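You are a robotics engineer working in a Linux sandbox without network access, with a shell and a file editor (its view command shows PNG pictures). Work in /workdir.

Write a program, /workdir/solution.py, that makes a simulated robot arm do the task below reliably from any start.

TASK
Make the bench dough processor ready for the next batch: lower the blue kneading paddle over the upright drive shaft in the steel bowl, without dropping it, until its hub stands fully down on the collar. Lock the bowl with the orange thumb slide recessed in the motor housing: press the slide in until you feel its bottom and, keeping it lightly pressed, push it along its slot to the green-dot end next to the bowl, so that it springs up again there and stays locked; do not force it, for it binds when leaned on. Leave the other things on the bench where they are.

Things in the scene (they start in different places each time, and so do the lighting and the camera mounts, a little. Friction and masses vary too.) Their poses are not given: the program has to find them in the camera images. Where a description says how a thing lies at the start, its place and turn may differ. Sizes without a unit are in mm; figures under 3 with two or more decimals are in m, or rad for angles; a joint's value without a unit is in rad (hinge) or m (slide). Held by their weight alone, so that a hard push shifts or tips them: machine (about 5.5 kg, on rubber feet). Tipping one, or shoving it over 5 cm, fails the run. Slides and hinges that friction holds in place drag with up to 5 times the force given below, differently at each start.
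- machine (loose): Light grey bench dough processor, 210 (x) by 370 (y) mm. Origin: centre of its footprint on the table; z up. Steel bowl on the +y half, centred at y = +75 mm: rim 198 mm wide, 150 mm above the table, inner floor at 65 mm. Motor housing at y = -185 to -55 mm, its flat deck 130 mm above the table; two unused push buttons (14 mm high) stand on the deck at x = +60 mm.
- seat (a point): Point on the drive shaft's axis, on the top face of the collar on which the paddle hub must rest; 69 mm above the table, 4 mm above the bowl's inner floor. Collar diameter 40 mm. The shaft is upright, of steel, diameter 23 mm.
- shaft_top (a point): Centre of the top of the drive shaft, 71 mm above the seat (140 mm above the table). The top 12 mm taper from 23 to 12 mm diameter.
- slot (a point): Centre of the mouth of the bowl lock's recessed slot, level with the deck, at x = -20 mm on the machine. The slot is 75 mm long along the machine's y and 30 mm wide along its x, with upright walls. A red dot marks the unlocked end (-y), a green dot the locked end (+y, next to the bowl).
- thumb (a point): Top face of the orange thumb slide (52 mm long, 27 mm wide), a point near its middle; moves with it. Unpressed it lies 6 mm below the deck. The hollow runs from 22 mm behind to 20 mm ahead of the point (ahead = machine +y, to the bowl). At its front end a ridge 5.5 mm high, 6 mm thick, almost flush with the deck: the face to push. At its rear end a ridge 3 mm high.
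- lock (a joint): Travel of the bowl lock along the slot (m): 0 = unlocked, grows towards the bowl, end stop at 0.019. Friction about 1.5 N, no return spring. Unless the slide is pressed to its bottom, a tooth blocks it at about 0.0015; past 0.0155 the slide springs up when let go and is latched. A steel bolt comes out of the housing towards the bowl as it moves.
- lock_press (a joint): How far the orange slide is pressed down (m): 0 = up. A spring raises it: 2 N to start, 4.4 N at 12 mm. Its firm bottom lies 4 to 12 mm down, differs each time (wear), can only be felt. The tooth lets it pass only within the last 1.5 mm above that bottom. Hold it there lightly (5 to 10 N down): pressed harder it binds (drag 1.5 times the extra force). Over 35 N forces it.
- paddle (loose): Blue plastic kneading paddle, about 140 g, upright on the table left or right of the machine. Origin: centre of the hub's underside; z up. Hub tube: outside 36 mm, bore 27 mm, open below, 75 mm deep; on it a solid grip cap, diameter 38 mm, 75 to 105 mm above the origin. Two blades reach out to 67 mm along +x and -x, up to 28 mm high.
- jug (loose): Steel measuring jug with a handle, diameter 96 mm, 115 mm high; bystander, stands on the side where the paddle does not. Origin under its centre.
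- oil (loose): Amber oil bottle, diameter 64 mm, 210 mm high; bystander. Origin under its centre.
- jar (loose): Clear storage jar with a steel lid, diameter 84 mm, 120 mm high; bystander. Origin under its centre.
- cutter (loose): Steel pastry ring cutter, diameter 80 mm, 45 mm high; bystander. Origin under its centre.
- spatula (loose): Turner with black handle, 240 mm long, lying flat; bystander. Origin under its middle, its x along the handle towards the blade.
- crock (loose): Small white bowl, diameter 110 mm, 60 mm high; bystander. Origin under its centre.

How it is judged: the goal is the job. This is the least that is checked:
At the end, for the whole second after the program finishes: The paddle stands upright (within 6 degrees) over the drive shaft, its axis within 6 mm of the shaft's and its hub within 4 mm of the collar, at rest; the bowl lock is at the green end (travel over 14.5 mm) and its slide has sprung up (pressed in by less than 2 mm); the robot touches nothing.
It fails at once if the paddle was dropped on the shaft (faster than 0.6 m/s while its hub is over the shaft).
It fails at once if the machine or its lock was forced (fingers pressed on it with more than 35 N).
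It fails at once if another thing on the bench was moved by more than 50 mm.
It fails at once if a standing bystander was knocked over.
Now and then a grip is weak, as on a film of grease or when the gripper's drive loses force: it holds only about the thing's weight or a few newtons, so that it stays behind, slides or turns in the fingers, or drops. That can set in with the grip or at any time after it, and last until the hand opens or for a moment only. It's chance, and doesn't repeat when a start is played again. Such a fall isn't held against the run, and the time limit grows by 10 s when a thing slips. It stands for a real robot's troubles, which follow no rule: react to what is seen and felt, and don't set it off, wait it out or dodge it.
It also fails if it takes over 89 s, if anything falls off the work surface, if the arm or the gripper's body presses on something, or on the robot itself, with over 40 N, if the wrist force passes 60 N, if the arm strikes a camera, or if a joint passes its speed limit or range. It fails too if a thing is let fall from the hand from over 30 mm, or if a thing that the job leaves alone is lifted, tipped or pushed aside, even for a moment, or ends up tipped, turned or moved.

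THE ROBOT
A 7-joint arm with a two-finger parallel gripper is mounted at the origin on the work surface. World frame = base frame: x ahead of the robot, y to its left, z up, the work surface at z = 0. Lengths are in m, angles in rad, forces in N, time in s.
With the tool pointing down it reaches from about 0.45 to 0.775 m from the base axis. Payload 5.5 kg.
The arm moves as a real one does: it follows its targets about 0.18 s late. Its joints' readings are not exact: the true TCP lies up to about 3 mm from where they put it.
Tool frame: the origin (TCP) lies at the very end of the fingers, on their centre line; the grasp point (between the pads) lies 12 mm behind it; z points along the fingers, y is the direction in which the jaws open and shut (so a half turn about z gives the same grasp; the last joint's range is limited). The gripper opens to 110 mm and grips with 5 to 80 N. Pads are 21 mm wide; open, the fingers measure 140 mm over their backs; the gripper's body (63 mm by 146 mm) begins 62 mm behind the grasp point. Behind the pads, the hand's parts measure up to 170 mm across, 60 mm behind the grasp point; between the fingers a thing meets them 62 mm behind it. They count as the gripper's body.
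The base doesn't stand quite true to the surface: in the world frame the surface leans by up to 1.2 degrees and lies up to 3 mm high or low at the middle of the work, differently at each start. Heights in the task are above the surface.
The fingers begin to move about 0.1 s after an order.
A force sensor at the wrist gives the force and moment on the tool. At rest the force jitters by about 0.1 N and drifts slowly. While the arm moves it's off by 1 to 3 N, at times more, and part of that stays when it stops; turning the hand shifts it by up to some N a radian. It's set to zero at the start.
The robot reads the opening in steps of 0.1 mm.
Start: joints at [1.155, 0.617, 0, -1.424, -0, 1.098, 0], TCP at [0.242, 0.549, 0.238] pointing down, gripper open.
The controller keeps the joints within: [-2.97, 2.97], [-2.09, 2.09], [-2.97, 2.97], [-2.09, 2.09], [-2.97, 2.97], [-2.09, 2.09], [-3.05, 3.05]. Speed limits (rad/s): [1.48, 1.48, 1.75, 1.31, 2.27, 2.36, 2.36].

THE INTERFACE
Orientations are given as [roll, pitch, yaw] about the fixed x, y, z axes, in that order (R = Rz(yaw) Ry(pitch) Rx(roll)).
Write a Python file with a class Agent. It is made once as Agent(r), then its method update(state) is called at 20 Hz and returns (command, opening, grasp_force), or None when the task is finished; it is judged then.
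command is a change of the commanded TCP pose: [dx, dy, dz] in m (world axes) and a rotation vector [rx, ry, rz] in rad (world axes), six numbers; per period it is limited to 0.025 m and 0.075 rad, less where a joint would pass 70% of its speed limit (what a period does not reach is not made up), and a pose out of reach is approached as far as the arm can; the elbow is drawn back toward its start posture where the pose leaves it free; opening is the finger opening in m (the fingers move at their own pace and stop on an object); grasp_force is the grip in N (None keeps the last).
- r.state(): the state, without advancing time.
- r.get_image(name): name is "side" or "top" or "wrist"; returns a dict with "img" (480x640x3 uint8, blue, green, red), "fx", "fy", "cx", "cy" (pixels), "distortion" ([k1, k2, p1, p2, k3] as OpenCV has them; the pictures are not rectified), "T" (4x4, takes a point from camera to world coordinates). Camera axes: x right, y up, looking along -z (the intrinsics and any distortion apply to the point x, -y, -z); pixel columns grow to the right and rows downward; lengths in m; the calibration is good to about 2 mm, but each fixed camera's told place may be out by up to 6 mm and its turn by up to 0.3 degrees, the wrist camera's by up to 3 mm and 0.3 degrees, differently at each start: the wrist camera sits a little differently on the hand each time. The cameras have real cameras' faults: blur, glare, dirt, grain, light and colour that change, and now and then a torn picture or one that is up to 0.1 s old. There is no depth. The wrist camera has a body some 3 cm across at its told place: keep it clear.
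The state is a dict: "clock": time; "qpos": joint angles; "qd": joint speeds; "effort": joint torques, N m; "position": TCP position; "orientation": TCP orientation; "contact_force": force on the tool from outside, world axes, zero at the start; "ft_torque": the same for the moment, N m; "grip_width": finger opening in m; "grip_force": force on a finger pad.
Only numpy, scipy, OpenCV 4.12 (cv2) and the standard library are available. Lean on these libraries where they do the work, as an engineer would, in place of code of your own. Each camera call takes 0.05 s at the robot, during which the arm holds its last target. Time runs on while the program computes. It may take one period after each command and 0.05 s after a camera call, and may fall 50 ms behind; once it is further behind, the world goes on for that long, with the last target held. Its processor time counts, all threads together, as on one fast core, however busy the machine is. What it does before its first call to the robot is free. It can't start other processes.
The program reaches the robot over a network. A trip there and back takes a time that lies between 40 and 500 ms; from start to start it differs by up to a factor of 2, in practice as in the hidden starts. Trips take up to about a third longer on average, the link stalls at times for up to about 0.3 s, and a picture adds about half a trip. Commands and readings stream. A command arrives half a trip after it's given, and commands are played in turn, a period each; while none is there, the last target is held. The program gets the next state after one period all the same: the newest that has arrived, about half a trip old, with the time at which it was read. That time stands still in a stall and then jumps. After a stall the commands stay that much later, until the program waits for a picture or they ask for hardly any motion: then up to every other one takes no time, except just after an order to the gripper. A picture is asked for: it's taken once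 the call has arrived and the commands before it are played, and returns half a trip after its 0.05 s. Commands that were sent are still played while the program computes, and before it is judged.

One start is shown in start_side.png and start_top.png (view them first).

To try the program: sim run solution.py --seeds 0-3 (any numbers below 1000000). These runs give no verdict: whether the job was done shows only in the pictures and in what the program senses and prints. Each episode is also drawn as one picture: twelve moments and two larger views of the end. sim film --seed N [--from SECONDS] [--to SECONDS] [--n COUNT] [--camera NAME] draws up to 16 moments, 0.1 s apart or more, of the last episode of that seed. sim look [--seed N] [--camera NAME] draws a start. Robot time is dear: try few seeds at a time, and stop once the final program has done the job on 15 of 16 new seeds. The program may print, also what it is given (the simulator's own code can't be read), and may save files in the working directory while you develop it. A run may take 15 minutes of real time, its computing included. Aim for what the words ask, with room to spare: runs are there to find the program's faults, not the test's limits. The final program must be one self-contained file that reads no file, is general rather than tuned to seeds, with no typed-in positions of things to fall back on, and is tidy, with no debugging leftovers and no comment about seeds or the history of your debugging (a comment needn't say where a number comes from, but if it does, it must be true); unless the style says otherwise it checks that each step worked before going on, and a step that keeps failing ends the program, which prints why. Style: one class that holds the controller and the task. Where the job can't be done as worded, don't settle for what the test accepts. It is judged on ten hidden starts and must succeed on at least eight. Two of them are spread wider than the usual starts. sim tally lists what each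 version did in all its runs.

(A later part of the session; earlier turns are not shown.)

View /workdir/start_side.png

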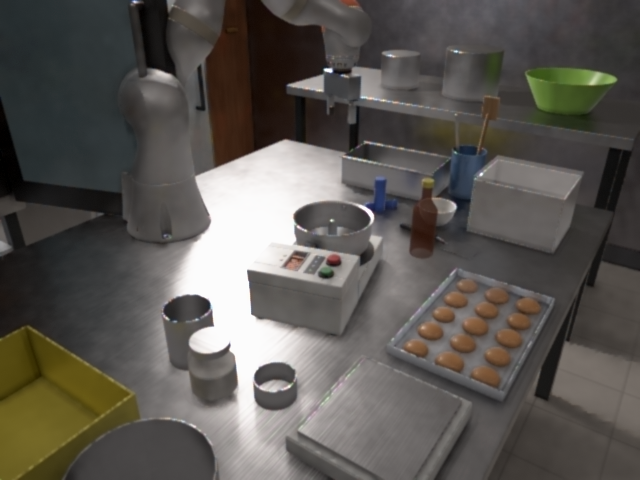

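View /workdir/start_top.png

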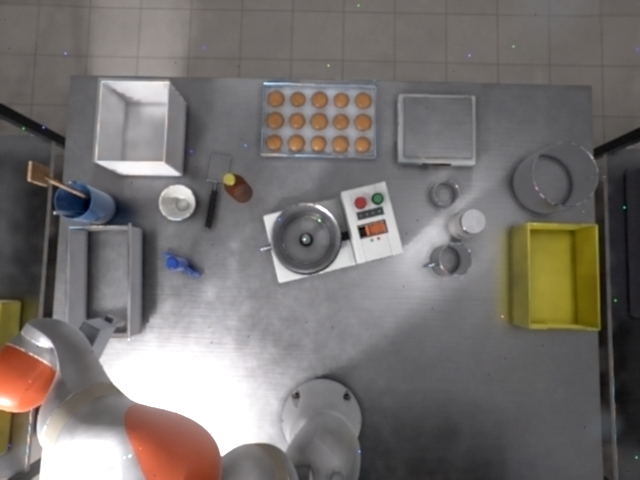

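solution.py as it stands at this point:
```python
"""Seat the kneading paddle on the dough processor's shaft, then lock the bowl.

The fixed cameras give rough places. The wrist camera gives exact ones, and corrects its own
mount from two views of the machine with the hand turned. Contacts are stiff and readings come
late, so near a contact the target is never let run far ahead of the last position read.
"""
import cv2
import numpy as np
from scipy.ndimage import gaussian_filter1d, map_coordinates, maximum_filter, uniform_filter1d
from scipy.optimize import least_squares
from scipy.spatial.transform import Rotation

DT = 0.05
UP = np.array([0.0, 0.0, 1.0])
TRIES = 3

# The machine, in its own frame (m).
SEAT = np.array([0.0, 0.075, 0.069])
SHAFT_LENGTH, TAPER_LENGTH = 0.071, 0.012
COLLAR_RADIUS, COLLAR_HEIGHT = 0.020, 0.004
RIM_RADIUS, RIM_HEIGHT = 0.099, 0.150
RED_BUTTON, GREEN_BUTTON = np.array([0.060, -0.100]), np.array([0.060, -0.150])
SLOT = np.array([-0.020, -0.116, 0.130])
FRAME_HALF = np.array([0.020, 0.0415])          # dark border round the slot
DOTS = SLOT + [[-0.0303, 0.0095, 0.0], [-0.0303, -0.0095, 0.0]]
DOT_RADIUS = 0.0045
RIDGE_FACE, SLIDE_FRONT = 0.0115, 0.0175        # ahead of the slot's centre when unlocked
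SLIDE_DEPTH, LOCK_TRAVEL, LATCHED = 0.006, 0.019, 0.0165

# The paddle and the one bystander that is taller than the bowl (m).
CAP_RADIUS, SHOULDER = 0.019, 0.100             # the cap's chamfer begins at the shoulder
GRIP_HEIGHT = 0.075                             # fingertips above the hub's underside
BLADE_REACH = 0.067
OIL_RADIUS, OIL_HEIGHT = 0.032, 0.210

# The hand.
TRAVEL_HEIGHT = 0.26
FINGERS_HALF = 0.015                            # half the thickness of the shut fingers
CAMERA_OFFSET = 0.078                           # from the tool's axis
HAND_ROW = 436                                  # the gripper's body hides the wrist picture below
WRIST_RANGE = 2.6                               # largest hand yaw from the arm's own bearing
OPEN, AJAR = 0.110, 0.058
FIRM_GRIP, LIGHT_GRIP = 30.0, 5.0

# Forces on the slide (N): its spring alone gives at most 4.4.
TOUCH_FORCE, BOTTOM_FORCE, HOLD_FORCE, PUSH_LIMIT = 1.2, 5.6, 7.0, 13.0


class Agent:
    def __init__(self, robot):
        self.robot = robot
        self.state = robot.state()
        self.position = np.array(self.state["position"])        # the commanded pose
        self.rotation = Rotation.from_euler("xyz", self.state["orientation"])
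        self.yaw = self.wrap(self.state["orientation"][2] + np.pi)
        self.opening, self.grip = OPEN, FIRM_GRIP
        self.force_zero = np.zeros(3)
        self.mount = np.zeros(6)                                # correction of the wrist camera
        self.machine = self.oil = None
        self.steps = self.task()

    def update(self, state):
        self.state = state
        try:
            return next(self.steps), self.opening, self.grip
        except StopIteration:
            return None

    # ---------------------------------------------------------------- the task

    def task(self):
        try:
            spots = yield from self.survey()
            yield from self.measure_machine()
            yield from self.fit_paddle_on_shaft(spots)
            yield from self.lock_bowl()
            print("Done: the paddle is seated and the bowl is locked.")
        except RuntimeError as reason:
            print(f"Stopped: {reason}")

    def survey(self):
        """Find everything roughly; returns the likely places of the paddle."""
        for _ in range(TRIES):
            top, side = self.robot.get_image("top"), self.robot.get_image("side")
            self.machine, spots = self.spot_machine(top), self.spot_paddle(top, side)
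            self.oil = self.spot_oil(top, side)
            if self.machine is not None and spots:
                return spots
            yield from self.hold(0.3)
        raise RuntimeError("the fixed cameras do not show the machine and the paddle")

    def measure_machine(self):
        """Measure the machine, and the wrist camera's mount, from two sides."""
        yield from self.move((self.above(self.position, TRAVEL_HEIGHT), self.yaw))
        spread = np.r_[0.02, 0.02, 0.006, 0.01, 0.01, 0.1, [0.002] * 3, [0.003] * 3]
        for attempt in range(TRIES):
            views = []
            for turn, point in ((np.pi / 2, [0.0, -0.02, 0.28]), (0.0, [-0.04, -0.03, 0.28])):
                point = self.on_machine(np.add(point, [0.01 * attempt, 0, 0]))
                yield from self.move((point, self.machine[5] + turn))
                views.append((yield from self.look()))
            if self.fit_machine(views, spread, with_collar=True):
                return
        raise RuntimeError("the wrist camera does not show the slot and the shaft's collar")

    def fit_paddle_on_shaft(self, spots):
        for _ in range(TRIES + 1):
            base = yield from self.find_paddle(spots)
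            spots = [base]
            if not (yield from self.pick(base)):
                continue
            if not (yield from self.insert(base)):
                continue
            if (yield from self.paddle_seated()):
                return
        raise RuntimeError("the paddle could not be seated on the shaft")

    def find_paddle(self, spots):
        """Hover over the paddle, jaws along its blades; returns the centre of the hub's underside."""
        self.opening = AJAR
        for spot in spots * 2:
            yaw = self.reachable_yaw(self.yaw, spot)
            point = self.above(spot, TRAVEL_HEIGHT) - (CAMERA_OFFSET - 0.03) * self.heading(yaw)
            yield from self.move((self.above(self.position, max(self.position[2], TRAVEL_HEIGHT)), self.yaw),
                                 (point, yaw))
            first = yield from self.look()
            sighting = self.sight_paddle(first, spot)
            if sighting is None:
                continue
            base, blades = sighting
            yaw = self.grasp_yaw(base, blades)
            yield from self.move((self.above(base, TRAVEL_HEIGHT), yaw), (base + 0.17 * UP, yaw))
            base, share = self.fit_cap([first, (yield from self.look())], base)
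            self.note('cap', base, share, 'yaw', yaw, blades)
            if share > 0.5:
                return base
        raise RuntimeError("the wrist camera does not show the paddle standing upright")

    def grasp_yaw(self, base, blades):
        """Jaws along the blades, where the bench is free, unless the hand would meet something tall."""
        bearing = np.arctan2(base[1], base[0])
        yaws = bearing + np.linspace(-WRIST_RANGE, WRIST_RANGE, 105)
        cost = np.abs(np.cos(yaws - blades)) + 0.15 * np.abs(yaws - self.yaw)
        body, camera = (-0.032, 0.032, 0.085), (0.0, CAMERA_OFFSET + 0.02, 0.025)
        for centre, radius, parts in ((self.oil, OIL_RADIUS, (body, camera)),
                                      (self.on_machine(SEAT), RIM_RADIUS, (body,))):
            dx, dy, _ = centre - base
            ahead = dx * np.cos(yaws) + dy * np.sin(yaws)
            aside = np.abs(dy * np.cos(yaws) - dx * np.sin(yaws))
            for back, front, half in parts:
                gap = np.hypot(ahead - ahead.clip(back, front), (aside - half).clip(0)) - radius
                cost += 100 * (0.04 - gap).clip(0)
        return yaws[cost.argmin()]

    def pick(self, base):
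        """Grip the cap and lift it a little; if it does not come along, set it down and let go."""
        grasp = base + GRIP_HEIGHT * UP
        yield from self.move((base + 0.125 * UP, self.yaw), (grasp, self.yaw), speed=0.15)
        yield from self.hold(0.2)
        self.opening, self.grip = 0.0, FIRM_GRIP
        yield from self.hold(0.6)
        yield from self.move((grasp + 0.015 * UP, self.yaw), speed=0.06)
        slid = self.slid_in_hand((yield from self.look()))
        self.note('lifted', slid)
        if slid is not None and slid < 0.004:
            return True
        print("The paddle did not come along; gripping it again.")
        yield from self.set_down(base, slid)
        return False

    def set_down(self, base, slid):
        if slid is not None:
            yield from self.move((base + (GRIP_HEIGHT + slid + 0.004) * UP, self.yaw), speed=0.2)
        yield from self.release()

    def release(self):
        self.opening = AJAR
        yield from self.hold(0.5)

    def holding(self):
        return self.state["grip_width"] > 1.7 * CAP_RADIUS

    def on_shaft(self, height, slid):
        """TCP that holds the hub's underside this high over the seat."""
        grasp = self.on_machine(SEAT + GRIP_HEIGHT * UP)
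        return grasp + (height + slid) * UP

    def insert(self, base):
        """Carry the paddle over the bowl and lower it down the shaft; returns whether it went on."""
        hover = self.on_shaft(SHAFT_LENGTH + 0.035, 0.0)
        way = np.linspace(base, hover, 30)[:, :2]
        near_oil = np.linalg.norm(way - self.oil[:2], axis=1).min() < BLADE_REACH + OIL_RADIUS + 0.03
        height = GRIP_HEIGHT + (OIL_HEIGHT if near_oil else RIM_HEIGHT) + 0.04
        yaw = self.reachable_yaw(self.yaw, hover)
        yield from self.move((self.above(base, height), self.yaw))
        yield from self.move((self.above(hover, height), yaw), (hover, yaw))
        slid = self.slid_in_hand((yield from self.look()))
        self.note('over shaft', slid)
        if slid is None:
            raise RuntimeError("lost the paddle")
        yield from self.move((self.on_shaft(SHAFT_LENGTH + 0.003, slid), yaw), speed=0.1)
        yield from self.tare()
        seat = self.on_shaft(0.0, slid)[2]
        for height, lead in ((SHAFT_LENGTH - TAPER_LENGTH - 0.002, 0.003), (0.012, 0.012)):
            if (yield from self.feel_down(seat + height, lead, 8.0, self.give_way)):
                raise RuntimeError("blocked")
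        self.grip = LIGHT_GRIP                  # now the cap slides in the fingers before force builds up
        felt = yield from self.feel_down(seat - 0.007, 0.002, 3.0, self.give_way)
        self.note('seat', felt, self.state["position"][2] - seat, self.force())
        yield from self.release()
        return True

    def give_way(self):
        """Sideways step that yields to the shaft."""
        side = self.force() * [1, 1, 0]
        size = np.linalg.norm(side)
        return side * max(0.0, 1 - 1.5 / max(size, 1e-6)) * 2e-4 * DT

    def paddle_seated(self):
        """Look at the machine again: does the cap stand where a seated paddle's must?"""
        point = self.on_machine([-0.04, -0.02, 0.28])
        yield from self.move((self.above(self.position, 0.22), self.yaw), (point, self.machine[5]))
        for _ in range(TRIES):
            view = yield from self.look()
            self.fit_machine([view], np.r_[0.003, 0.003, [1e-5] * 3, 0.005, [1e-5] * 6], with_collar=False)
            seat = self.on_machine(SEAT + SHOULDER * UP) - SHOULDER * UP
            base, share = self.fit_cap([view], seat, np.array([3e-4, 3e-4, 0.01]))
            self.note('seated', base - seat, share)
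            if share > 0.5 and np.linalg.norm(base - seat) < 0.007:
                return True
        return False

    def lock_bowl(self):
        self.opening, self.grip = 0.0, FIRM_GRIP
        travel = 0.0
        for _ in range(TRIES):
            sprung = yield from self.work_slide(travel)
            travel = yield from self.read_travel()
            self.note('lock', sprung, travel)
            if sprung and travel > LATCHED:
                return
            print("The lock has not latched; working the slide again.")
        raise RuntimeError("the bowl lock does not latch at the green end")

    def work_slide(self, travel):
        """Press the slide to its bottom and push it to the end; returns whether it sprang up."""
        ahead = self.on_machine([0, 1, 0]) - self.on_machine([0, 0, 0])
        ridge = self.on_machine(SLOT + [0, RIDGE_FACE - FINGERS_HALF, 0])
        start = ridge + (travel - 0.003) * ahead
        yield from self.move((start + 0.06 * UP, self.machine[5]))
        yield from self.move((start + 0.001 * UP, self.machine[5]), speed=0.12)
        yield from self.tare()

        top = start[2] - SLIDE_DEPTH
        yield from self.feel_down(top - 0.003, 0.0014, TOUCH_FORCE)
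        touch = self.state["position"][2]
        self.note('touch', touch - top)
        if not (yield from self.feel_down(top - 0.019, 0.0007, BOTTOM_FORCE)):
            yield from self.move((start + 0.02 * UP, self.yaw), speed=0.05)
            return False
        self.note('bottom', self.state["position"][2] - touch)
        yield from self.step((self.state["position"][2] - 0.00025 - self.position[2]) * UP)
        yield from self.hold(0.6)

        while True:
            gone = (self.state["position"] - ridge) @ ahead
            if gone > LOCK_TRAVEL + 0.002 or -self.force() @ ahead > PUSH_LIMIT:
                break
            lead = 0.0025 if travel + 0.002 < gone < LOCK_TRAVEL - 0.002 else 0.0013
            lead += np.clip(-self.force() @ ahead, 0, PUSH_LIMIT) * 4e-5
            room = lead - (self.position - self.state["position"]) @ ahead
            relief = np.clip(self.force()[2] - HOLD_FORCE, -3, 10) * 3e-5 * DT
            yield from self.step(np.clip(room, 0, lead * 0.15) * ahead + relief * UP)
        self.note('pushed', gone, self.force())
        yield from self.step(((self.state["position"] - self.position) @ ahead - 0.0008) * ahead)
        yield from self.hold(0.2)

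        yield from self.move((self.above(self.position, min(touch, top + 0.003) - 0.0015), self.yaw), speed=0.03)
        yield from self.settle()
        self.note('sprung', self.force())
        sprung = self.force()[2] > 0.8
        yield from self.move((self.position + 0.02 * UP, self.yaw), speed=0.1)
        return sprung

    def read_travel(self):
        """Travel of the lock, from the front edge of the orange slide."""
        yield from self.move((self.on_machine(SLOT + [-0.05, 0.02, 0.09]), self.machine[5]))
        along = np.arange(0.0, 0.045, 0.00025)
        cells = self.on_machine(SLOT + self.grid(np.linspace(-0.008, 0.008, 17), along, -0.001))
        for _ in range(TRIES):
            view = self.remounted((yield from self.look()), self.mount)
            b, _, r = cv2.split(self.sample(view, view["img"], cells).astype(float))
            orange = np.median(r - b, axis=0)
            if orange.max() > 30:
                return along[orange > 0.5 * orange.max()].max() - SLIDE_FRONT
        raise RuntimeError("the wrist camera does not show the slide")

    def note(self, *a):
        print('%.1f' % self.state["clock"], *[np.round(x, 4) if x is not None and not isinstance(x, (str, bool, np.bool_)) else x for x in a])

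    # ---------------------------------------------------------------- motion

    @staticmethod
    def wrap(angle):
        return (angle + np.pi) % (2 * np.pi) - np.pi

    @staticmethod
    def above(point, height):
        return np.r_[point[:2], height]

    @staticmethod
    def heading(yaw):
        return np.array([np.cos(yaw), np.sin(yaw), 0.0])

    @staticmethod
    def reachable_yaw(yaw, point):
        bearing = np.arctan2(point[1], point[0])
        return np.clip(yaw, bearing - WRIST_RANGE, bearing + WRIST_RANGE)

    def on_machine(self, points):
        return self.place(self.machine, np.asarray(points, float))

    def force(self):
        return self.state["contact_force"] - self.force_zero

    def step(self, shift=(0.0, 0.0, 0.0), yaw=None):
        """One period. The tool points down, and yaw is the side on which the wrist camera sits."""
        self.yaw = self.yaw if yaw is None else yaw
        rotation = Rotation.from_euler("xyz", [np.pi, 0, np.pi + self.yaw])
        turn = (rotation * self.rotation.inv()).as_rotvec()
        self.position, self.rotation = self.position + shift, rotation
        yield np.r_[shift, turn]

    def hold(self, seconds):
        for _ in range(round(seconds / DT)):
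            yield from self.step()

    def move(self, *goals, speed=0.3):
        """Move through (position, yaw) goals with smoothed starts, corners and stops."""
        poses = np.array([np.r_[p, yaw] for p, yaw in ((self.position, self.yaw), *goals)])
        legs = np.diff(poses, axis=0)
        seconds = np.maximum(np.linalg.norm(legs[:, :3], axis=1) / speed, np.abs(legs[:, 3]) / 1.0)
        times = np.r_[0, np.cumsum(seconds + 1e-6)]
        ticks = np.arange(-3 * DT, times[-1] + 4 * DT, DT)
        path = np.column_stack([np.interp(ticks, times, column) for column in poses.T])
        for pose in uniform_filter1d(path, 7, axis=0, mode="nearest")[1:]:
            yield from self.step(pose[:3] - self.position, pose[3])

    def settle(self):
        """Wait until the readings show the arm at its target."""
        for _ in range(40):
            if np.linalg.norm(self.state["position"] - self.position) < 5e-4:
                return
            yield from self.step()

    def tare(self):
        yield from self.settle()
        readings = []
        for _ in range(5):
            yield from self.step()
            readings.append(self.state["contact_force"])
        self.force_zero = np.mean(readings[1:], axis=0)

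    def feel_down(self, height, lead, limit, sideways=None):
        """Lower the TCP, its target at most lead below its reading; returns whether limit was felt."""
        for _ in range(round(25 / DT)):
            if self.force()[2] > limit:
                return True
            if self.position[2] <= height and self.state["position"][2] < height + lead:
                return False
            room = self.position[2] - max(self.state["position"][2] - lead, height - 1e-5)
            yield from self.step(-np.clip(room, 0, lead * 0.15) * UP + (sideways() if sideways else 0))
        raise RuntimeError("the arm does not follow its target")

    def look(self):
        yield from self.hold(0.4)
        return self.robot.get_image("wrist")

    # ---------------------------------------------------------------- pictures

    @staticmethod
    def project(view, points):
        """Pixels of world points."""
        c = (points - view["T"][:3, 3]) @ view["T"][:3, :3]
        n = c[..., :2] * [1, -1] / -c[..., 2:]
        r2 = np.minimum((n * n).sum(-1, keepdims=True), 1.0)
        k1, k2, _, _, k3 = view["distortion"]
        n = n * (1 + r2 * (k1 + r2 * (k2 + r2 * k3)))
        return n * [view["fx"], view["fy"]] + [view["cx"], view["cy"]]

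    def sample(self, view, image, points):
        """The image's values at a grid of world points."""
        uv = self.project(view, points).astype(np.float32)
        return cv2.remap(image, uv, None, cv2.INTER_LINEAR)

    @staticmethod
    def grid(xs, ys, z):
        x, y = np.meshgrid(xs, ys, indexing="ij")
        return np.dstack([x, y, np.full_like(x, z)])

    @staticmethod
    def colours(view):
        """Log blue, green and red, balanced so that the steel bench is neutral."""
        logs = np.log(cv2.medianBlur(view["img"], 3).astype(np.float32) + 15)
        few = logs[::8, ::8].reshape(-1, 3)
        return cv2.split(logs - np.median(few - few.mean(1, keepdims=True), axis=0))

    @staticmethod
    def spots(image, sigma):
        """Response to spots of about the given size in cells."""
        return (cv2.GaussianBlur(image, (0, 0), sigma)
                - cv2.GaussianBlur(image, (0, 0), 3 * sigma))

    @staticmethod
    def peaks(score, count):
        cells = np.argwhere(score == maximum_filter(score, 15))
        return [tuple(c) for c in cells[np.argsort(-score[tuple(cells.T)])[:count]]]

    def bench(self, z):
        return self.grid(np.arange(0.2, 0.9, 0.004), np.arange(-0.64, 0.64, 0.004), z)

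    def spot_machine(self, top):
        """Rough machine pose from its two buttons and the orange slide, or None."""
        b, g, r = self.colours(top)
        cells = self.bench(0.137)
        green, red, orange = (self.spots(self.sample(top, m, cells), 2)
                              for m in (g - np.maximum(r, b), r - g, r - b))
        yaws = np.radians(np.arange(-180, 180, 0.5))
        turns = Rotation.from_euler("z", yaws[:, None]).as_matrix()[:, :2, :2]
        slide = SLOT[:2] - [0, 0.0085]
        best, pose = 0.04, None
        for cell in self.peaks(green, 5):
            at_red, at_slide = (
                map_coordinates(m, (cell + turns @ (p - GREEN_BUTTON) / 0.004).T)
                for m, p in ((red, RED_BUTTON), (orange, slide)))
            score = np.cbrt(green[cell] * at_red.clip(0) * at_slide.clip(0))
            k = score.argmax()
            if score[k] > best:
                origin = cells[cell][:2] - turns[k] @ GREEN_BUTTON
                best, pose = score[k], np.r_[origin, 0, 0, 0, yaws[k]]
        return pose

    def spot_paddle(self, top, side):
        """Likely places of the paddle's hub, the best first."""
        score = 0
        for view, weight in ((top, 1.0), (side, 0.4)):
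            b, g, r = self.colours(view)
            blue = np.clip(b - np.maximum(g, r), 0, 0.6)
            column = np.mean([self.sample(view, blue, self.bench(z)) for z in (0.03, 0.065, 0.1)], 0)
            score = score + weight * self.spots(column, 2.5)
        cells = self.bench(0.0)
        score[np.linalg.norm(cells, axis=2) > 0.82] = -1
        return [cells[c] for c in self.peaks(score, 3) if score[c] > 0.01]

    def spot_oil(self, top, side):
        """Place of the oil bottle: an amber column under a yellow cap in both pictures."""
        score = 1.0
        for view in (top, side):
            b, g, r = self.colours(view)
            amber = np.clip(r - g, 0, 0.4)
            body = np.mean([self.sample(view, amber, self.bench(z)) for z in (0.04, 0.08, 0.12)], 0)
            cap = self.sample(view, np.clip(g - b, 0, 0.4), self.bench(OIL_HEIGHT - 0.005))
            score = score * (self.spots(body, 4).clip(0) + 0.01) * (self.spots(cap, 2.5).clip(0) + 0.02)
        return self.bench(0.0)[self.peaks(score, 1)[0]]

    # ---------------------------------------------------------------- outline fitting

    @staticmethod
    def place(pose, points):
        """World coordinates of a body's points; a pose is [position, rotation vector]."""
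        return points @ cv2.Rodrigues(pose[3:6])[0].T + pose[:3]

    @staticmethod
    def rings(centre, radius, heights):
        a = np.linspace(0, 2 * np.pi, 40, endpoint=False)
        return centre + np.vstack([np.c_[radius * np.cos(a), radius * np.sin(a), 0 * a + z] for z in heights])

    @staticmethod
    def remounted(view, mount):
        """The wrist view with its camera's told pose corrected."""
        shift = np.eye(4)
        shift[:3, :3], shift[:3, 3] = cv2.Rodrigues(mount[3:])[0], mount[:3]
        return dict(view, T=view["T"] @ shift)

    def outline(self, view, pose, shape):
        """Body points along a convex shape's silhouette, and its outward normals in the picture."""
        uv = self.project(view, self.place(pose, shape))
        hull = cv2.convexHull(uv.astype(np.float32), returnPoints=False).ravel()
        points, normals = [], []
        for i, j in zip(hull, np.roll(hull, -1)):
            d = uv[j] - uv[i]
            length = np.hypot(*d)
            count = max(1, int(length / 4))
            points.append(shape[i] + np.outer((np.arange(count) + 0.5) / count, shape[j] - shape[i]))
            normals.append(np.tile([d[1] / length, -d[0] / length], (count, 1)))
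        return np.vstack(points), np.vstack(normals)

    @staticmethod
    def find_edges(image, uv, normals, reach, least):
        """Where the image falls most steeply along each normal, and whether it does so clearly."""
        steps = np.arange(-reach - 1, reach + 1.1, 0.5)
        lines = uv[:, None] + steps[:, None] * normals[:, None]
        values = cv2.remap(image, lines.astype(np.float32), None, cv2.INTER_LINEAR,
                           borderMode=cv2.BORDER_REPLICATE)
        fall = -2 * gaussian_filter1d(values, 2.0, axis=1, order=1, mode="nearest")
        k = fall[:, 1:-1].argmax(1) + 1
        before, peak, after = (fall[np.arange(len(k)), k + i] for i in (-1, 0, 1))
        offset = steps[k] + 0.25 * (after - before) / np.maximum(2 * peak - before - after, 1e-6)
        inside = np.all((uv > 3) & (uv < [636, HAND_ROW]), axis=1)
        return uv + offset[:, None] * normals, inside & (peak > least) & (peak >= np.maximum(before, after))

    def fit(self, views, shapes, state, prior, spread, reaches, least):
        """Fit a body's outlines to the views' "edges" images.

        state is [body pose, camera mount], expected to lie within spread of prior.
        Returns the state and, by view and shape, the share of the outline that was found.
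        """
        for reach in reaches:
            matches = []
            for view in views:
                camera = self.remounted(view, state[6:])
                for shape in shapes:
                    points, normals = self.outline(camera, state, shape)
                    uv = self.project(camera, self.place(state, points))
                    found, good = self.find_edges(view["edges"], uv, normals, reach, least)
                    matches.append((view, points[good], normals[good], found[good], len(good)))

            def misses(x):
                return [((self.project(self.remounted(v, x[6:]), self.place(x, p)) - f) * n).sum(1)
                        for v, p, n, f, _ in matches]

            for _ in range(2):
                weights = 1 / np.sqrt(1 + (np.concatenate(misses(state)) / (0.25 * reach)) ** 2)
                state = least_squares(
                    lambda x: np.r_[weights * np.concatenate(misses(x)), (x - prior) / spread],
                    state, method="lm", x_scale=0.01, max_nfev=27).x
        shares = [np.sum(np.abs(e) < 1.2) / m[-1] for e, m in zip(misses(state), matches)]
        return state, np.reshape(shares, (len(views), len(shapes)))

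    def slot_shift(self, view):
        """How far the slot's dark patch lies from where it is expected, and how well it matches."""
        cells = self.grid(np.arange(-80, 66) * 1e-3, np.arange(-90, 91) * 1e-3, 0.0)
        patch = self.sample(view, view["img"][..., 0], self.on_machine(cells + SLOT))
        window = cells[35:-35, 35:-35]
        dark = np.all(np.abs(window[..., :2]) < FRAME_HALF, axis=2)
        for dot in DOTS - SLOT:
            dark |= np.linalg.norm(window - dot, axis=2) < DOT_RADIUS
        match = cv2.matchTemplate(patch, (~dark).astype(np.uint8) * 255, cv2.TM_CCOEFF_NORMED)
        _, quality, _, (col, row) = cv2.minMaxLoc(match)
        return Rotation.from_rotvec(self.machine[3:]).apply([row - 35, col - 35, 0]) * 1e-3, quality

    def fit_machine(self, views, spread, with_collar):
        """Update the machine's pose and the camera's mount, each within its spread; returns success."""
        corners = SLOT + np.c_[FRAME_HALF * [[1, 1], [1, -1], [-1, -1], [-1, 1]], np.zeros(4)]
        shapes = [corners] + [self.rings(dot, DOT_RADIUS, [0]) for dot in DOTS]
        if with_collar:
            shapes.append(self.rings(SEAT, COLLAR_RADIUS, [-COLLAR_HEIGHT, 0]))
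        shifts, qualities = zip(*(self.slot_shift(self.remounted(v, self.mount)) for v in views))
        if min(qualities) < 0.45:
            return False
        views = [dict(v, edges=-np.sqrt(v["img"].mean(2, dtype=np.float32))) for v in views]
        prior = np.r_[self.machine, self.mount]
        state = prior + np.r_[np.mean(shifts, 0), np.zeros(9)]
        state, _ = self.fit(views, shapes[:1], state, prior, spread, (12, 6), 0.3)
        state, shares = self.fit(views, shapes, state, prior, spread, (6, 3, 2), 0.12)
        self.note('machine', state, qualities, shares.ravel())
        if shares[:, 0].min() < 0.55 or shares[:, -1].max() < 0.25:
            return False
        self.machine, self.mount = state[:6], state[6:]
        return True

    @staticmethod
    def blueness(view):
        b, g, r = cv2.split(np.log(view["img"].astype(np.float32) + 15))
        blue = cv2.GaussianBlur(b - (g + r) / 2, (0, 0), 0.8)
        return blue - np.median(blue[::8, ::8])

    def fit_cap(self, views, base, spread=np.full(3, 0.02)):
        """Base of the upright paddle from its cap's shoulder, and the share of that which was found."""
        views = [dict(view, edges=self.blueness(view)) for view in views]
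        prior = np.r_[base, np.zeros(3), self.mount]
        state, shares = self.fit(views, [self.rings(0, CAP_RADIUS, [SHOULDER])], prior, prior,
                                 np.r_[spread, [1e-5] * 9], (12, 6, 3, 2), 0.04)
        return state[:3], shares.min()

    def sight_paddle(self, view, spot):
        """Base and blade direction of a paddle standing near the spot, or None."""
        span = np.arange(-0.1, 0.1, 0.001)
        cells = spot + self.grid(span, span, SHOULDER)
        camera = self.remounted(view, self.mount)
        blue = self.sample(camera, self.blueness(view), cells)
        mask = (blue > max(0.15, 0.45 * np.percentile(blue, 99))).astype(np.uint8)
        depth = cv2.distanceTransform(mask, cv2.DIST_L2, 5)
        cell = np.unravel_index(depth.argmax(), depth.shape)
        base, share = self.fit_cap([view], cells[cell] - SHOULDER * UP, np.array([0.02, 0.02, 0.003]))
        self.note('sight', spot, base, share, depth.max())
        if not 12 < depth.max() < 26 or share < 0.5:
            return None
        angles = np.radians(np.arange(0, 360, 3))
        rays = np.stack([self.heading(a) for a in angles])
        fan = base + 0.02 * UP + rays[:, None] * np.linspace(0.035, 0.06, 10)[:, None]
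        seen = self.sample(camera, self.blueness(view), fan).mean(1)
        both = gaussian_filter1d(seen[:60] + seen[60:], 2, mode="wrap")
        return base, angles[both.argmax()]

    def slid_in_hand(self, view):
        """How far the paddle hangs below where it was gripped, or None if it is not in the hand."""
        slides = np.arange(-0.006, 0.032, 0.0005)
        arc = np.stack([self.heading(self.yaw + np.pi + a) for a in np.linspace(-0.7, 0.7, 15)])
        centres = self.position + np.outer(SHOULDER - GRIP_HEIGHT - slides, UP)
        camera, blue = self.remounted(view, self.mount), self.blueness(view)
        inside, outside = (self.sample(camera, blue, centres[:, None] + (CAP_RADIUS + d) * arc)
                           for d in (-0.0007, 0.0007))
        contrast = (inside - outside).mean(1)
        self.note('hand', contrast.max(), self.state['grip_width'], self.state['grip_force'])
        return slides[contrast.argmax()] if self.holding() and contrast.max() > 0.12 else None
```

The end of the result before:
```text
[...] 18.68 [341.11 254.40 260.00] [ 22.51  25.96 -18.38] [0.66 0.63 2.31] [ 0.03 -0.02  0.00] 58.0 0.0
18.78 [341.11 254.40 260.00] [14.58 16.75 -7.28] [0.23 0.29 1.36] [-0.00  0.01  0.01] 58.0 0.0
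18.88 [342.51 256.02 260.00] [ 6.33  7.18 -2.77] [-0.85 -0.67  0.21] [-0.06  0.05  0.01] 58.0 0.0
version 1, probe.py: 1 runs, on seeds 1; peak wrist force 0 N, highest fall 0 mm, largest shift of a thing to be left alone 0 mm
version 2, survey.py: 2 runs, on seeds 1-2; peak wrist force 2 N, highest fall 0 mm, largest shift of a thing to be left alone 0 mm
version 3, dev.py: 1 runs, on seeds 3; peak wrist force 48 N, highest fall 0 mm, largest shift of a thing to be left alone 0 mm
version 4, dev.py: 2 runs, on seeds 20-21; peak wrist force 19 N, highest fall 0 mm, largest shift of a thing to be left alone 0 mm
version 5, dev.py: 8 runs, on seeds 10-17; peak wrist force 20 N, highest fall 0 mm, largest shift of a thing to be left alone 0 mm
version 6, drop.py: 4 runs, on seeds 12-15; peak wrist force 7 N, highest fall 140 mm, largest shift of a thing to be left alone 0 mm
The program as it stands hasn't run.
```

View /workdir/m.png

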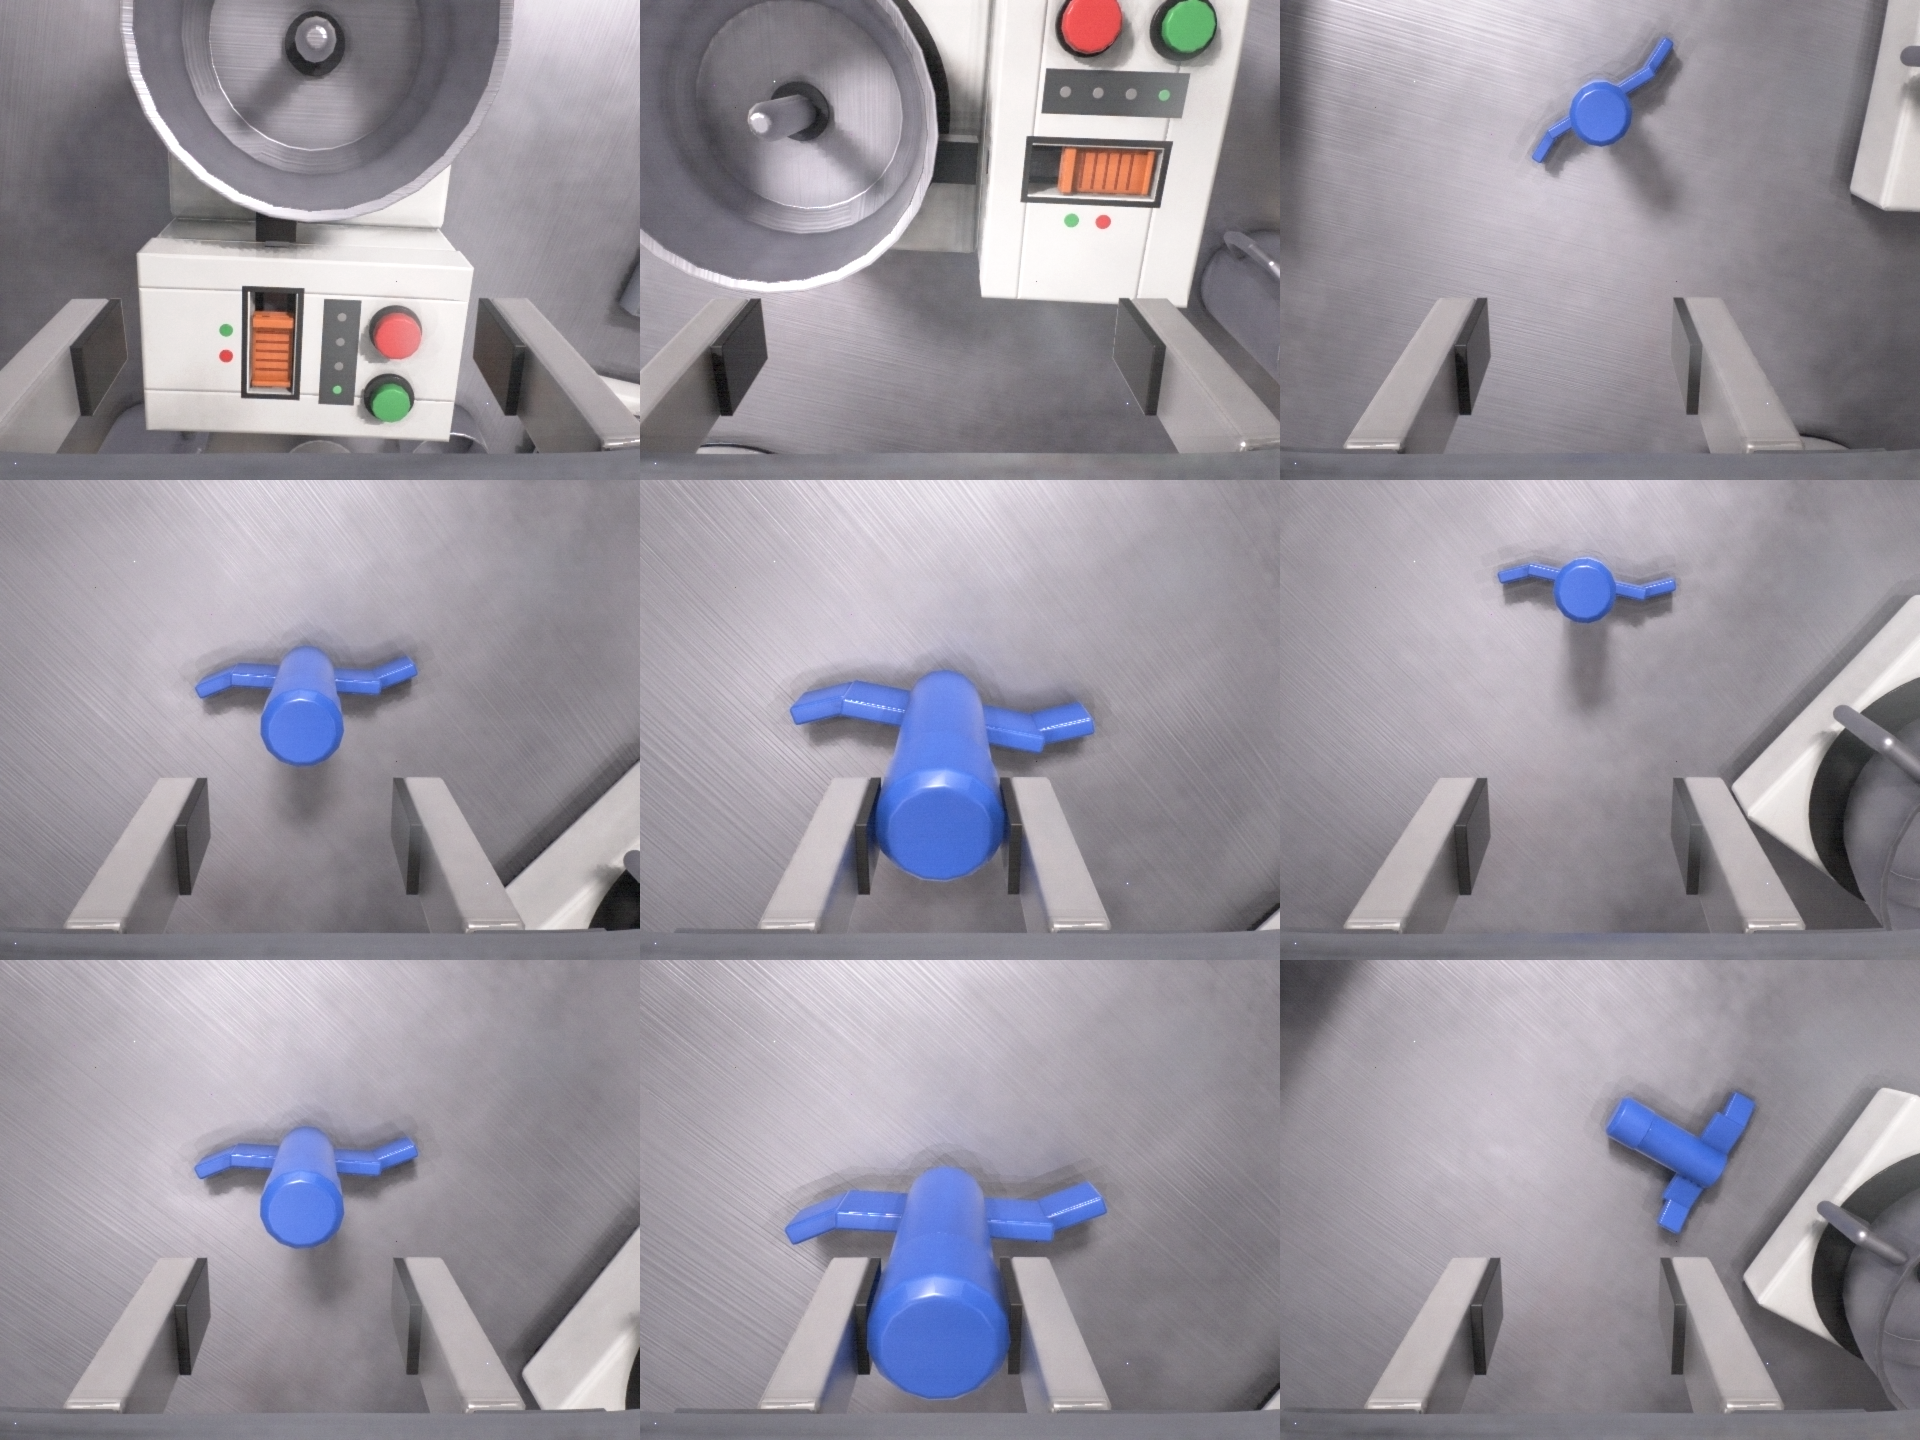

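```bash
cd /workdir; python3 - <<'E'
s=open('solution.py').read()
def rep(a,b):
    global s
    assert s.count(a)==1,(a,s.count(a)); s=s.replace(a,b)
def between(a,b,new):
    global s
    i,j=s.index(a),s.index(b); s=s[:i]+new+s[j:]
rep("FIRM_GRIP, LIGHT_GRIP = 30.0, 5.0","GRIP, HARD_GRIP = 13.0, 40.0                    # at GRIP the cap slides in the fingers at about 30 N")
rep("OPEN, FIRM_GRIP\n","OPEN, GRIP\n        self.carrying = False\n")
rep("BLADE_REACH = 0.067\n","")
rep("1.2, 5.6, 7.0, 13.0","1.2, 5.6, 7.5, 12.0")
rep('''        self.state = state
        try:''','''        self.state = state
        if self.carrying and state["grip_force"] < 0.8 * GRIP:
            self.grip = HARD_GRIP
        try:''')
between("    def fit_paddle_on_shaft","    def find_paddle",'''    def fit_paddle_on_shaft(self, spots):
        for _ in range(TRIES + 1):
            base = yield from self.find_paddle(spots)
            spots = [base]
            if not (yield from self.pick(base)):
                print("The paddle did not come along; gripping it again.")
            elif not (yield from self.insert(base)):
                print("The hub does not go on the shaft; putting the paddle back to grip it again.")
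                yield from self.carry(base + (GRIP_HEIGHT + 0.04) * UP)
                yield from self.set_down(base)
            elif (yield from self.paddle_seated()):
                return
            else:
                print("The paddle is not on the shaft; looking for it.")
                spots = self.spot_paddle(self.robot.get_image("top"), self.robot.get_image("side"))
                spots = spots[:1] + [base]
        raise RuntimeError("the paddle could not be seated on the shaft")

''')
rep('''        for spot in spots * 2:
            yaw = self.reachable_yaw(self.yaw, spot)
            point = self.above(spot, TRAVEL_HEIGHT) - (CAMERA_OFFSET - 0.03) * self.heading(yaw)
            yield from self.move((self.above(self.position, max(self.position[2], TRAVEL_HEIGHT)), self.yaw),
                                 (point, yaw))
''','''        for spot in spots * 2:
            yaw = self.reachable_yaw(self.yaw, spot)
            point = self.above(spot, TRAVEL_HEIGHT) - (CAMERA_OFFSET - 0.04) * self.heading(yaw)
            yield from self.move((self.above(self.position, TRAVEL_HEIGHT), self.yaw), (point, yaw))
''')
rep('''            if share > 0.5:
                return base
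        raise RuntimeError("the wrist camera does not show the paddle standing upright")''','''            if share > 0.35 and abs(base[2]) < 0.02:
                return base
        raise RuntimeError("the paddle is nowhere to be seen standing upright on the bench")''')
between("    def pick(","    def lock_bowl",'''    def pick(self, base):
        """Grip the cap and lift it a little; if it does not come along, set it down and let go."""
        grasp = base + GRIP_HEIGHT * UP
        yield from self.move((grasp, self.yaw), speed=0.15)
        yield from self.hold(0.2)
        self.opening = 0.0
        yield from self.hold(0.6)
        yield from self.move((grasp + 0.015 * UP, self.yaw), speed=0.06)
        slid = yield from self.check_grip()
        if slid is not None and slid < 0.004 and self.state["grip_force"] > 0.8 * GRIP:
            self.carrying = True
            return True
        yield from self.set_down(base)
        return False

    def check_grip(self):
        """How far the paddle hangs below where it was gripped, or None if it is not in the hand."""
        for _ in range(2):
            slid = self.slid_in_hand((yield from self.look()))
            self.note('slid', slid, self.state['grip_width'], self.state['grip_force'])
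            if self.state["grip_width"] < 1.6 * CAP_RADIUS:
                return None
            if slid is not None and abs(slid) < 0.003:
                break
        return slid or 0.0

    def set_down(self, base):
        slid = yield from self.check_grip()
        if slid is not None:
            self.grip, self.carrying = GRIP, False
            yield from self.move((base + (GRIP_HEIGHT + slid + 0.002) * UP, self.yaw), speed=0.05)
            yield from self.hold(0.3)
        yield from self.release()

    def release(self):
        self.opening, self.grip, self.carrying = AJAR, GRIP, False
        yield from self.hold(0.5)

    def carry(self, goal):
        """Take the paddle to the goal over the top of everything on the bench."""
        height = OIL_HEIGHT + 0.03 + GRIP_HEIGHT
        yaw = self.reachable_yaw(self.yaw, goal)
        yield from self.move((self.above(self.position, height), self.yaw),
                             (self.above(goal, height), yaw), (goal, yaw))

    def insert(self, base):
        """Lower the paddle down the shaft; returns False if it is blocked at the top, still in the hand."""
        seated = self.on_machine(SEAT + GRIP_HEIGHT * UP)
        yield from self.carry(seated + (SHAFT_LENGTH + 0.035) * UP)
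        slid = yield from self.check_grip()
        if slid is not None:
            if not (yield from self.enter_hub(seated + (slid + SHAFT_LENGTH) * UP)):
                return False
            yield from self.lower_to_collar(seated[2], slid)
        yield from self.release()
        return True

    def enter_hub(self, tip):
        """Feel the hub over the shaft's taper; tip is the TCP at which it meets the shaft's top."""
        yield from self.move((tip + 0.004 * UP, self.yaw), speed=0.1)
        yield from self.tare()
        for _ in range(TRIES):
            if not (yield from self.feel_down(tip[2] - TAPER_LENGTH - 0.002, 0.003, 7.0, self.give_way)):
                return True
            aside = np.clip(self.force() * [1, 1, 0] * 5e-4, -0.002, 0.002)
            yield from self.move((self.state["position"] + aside + 0.002 * UP, self.yaw), speed=0.03)
            yield from self.settle()
        return False

    def lower_to_collar(self, seated, slid):
        """Lower the hub until it is felt to stand; seated is the TCP's height then, had it not slid."""
        if (yield from self.feel_down(seated + 0.03, 0.012, 7.0, self.give_way)):
            return
        slid = yield from self.check_grip()
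        if slid is None or (yield from self.feel_down(seated + slid + 0.005, 0.008, 7.0, self.give_way)):
            return
        felt = yield from self.feel_down(seated + slid - 0.005, 0.0009, 3.0, self.give_way)
        self.note('seat', felt, self.state["position"][2] - seated - slid, self.force())

    def give_way(self):
        """Sideways step that yields to the shaft."""
        side = self.force() * [1, 1, 0]
        return side * max(0.0, 1 - 1.5 / max(np.linalg.norm(side), 1e-6)) * 1e-4 * DT

    def paddle_seated(self):
        """Look at the machine again: does the cap stand where a seated paddle's must?"""
        yield from self.move((self.above(self.position, TRAVEL_HEIGHT), self.yaw))
        for x in (-0.04, -0.01):
            yield from self.move((self.on_machine([x, -0.02, 0.28]), self.machine[5]))
            view = yield from self.look()
            self.fit_machine([view], np.r_[0.003, 0.003, [1e-5] * 3, 0.005, [1e-5] * 6], with_collar=False)
            seat = self.on_machine(SEAT + SHOULDER * UP) - SHOULDER * UP
            base, share = self.fit_cap([view], seat, np.full(3, 0.002))
            self.note('seated', base - seat, share)
            if share > 0.35 and np.linalg.norm(base - seat) < 0.006:
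                return True
        return False

''')
rep("def insert(self, base):","def insert(self):"); rep("self.insert(base)","self.insert()")
rep("self.opening, self.grip = 0.0, FIRM_GRIP","self.opening, self.grip = 0.0, HARD_GRIP")
rep("        while True:\n","        for _ in range(round(20 / DT)):\n")
rep('''        yield from self.hold(0.4)
        return self.robot.get_image("wrist")
''','''        """Wrist picture with the arm at rest. If a target was out of reach, go on from where the arm is."""
        yield from self.hold(0.4)
        view = self.robot.get_image("wrist")
        self.state = self.robot.state()
        off = np.linalg.norm(self.state["position"] - self.position)
        if off > 0.003 and np.abs(self.state["qd"]).max() < 0.01:
            self.note('RESYNC', off)
            self.position = np.array(self.state["position"])
            self.rotation = Rotation.from_euler("xyz", self.state["orientation"])
        return view
''')
between("    def spot_oil","    # ---------------------------------------------------------------- outline",'''    def spot_oil(self, top, side):
        """Place of the oil bottle: an amber column under a yellow cap. Glare may hide it from the top."""
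        score = 1.0
        for view, floor in ((top, 0.03), (side, 0.002)):
            b, g, r = self.colours(view)
            amber, yellow = np.clip(r - g, 0, 0.4), np.clip(g - b, 0, 0.4)
            body = np.mean([self.sample(view, amber, self.bench(z)) for z in (0.04, 0.08, 0.12)], 0)
            cap = self.sample(view, yellow, self.bench(OIL_HEIGHT - 0.005))
            for part, size in ((body, 4), (cap, 2.5)):
                score = score * (self.spots(part, size).clip(0) + floor)
        cells = self.bench(0.0)
        score[np.abs(cells[..., 1]) > 0.59] = 0
        self.note('oil', cells[self.peaks(score, 1)[0]], [score[c]**.25 for c in self.peaks(score, 3)])
        return cells[self.peaks(score, 1)[0]]

''')
rep('''"""How far the paddle hangs below where it was gripped, or None if it is not in the hand."""
        slides''','''"""How far down the held cap has slid, from its far edge, or None if that does not show."""
        slides''')
rep("        self.note('hand', contrast.max(), self.state['grip_width'], self.state['grip_force'])\n","")
rep("if self.holding() and contrast","if contrast")
rep("if not 12 < depth.max() < 26 or share < 0.5:","if not 12 < depth.max() < 23 or share < 0.5:")
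open('solution.py','w').write(s)
E
cat > t8.py <<'E'
import cv2,numpy as np,pickle,glob
from solution import *
np.set_printoptions(precision=3,suppress=True,linewidth=170)
for f in sorted(glob.glob('data/r1*')):
    D,L=pickle.load(open(f,'rb')); a=Agent.__new__(Agent); a.state=L[0][0]
    a.spot_oil(D[0],D[1])
    if D[-1]['cam']=='side': a.spot_oil(D[-2],D[-1]); print('  paddle',a.spot_paddle(D[-2],D[-1]))
    q=np.array([l[0]['qpos'] for l in L]); F=np.array([l[0]['contact_force'] for l in L]); P=np.array([l[1] for l in L]); o=np.array([l[2] for l in L])
    k=np.where((o[1:]==0)&(P[1:,2]<.135)&(P[1:,2]>.1)&(np.linalg.norm(np.diff(P,axis=0)[:,:2],axis=1)>2e-5)&(np.abs(np.diff(P[:,2]))<2e-5))[0]+1
    print('     ',f,np.abs(q).max(0), 'hold',np.percentile(F[k,2],[2,50,98]) if len(k) else '')
E
python3 t8.py
```

```text
0.0 oil [0.592 0.424 0.   ] [0.141 0.058 0.05 ]
      data/r17696_9363.pkl [1.155 0.852 0.289 1.832 0.144 1.18  1.731] hold [4.242 4.577 5.083]
0.0 oil [0.592 0.36  0.   ] [0.151 0.043 0.037]
      data/r17954_3526.pkl [1.155 0.784 0.284 1.844 0.116 1.142 1.641] hold [6.028 6.452 7.294]
0.0 oil [0.616 0.372 0.   ] [0.146 0.051 0.046]
      data/r17955_944.pkl [1.155 1.046 0.384 1.796 0.229 1.453 2.207] hold [6.791 7.715 8.628]
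0.0 oil [0.564 0.364 0.   ] [0.071 0.041 0.037]
      data/r18026_3806.pkl [1.155 0.707 0.28  2.055 0.11  1.141 2.381] hold [6.621 7.273 8.187]
0.0 oil [0.62  0.416 0.   ] [0.209 0.049 0.049]
      data/r18028_2091.pkl [1.155 0.847 0.288 1.718 0.154 1.198 1.595] hold [6.208 6.837 7.347]
0.0 oil [0.588 0.412 0.   ] [0.154 0.049 0.043]
      data/r18038_939.pkl [1.155 0.76  0.34  1.939 0.205 1.141 1.787] hold [6.008 6.751 8.197]
0.0 oil [0.644 0.556 0.   ] [0.159 0.041 0.031]
      data/r18039_8.pkl [1.155 0.819 0.297 1.74  0.152 1.18  1.489] hold [5.652 6.477 7.282]
0.0 oil [0.636 0.376 0.   ] [0.151 0.046 0.041]
      data/r18078_5788.pkl [1.155 0.859 0.298 1.699 0.167 1.221 2.579] hold [6.151 6.975 7.604]
0.0 oil [0.588 0.38  0.   ] [0.16  0.056 0.039]
      data/r18086_9642.pkl [1.155 0.825 0.287 1.958 0.164 1.228 1.568] hold 
0.0 oil [0.6   0.344 0.   ] [0.14  0.042 0.04 ]
      data/r18088_4304.pkl [1.155 0.676 0.311 2.002 0.111 1.141 2.079] hold [5.197 6.22  6.962]
0.0 oil [0.572 0.38  0.   ] [0.196 0.055 0.05 ]
      data/r18101_8973.pkl [1.155 0.899 0.326 1.874 0.15  1.206 1.805] hold [5.707 6.701 7.431]
0.0 oil [0.62  0.416 0.   ] [0.209 0.049 0.049]
0.0 oil [0.62  0.416 0.   ] [0.218 0.054 0.046]
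  paddle [array([ 0.508, -0.484,  0.   ]), array([0.604, 0.144, 0.   ]), array([ 0.42, -0.44,  0.  ])]
      data/r18209_2091.pkl [1.155 0.848 0.288 1.693 0.154 1.238 1.596] hold 
0.0 oil [0.588 0.412 0.   ] [0.154 0.049 0.043]
0.0 oil [0.588 0.412 0.   ] [0.157 0.047 0.036]
  paddle [array([ 0.38 , -0.304,  0.   ]), array([ 0.444, -0.352,  0.   ]), array([0.488, 0.092, 0.   ])]
      data/r18211_939.pkl [1.155 0.76  0.34  1.822 0.205 1.159 1.424] hold 
0.0 oil [0.636 0.376 0.   ] [0.151 0.046 0.041]
0.0 oil [0.636 0.38  0.   ] [0.153 0.044 0.041]
  paddle [array([0.628, 0.204, 0.   ]), array([0.636, 0.056, 0.   ]), array([0.72 , 0.176, 0.   ])]
      data/r18212_5788.pkl [1.155 0.86  0.298 1.699 0.167 1.25  2.596] hold 
0.0 oil [0.6   0.344 0.   ] [0.14  0.042 0.04 ]
0.0 oil [0.6   0.344 0.   ] [0.139 0.042 0.042]
  paddle [array([0.4  , 0.252, 0.   ]), array([0.436, 0.192, 0.   ]), array([0.4  , 0.192, 0.   ])]
      data/r18235_4304.pkl [1.155 0.664 0.311 2.002 0.111 1.141 2.079] hold
```

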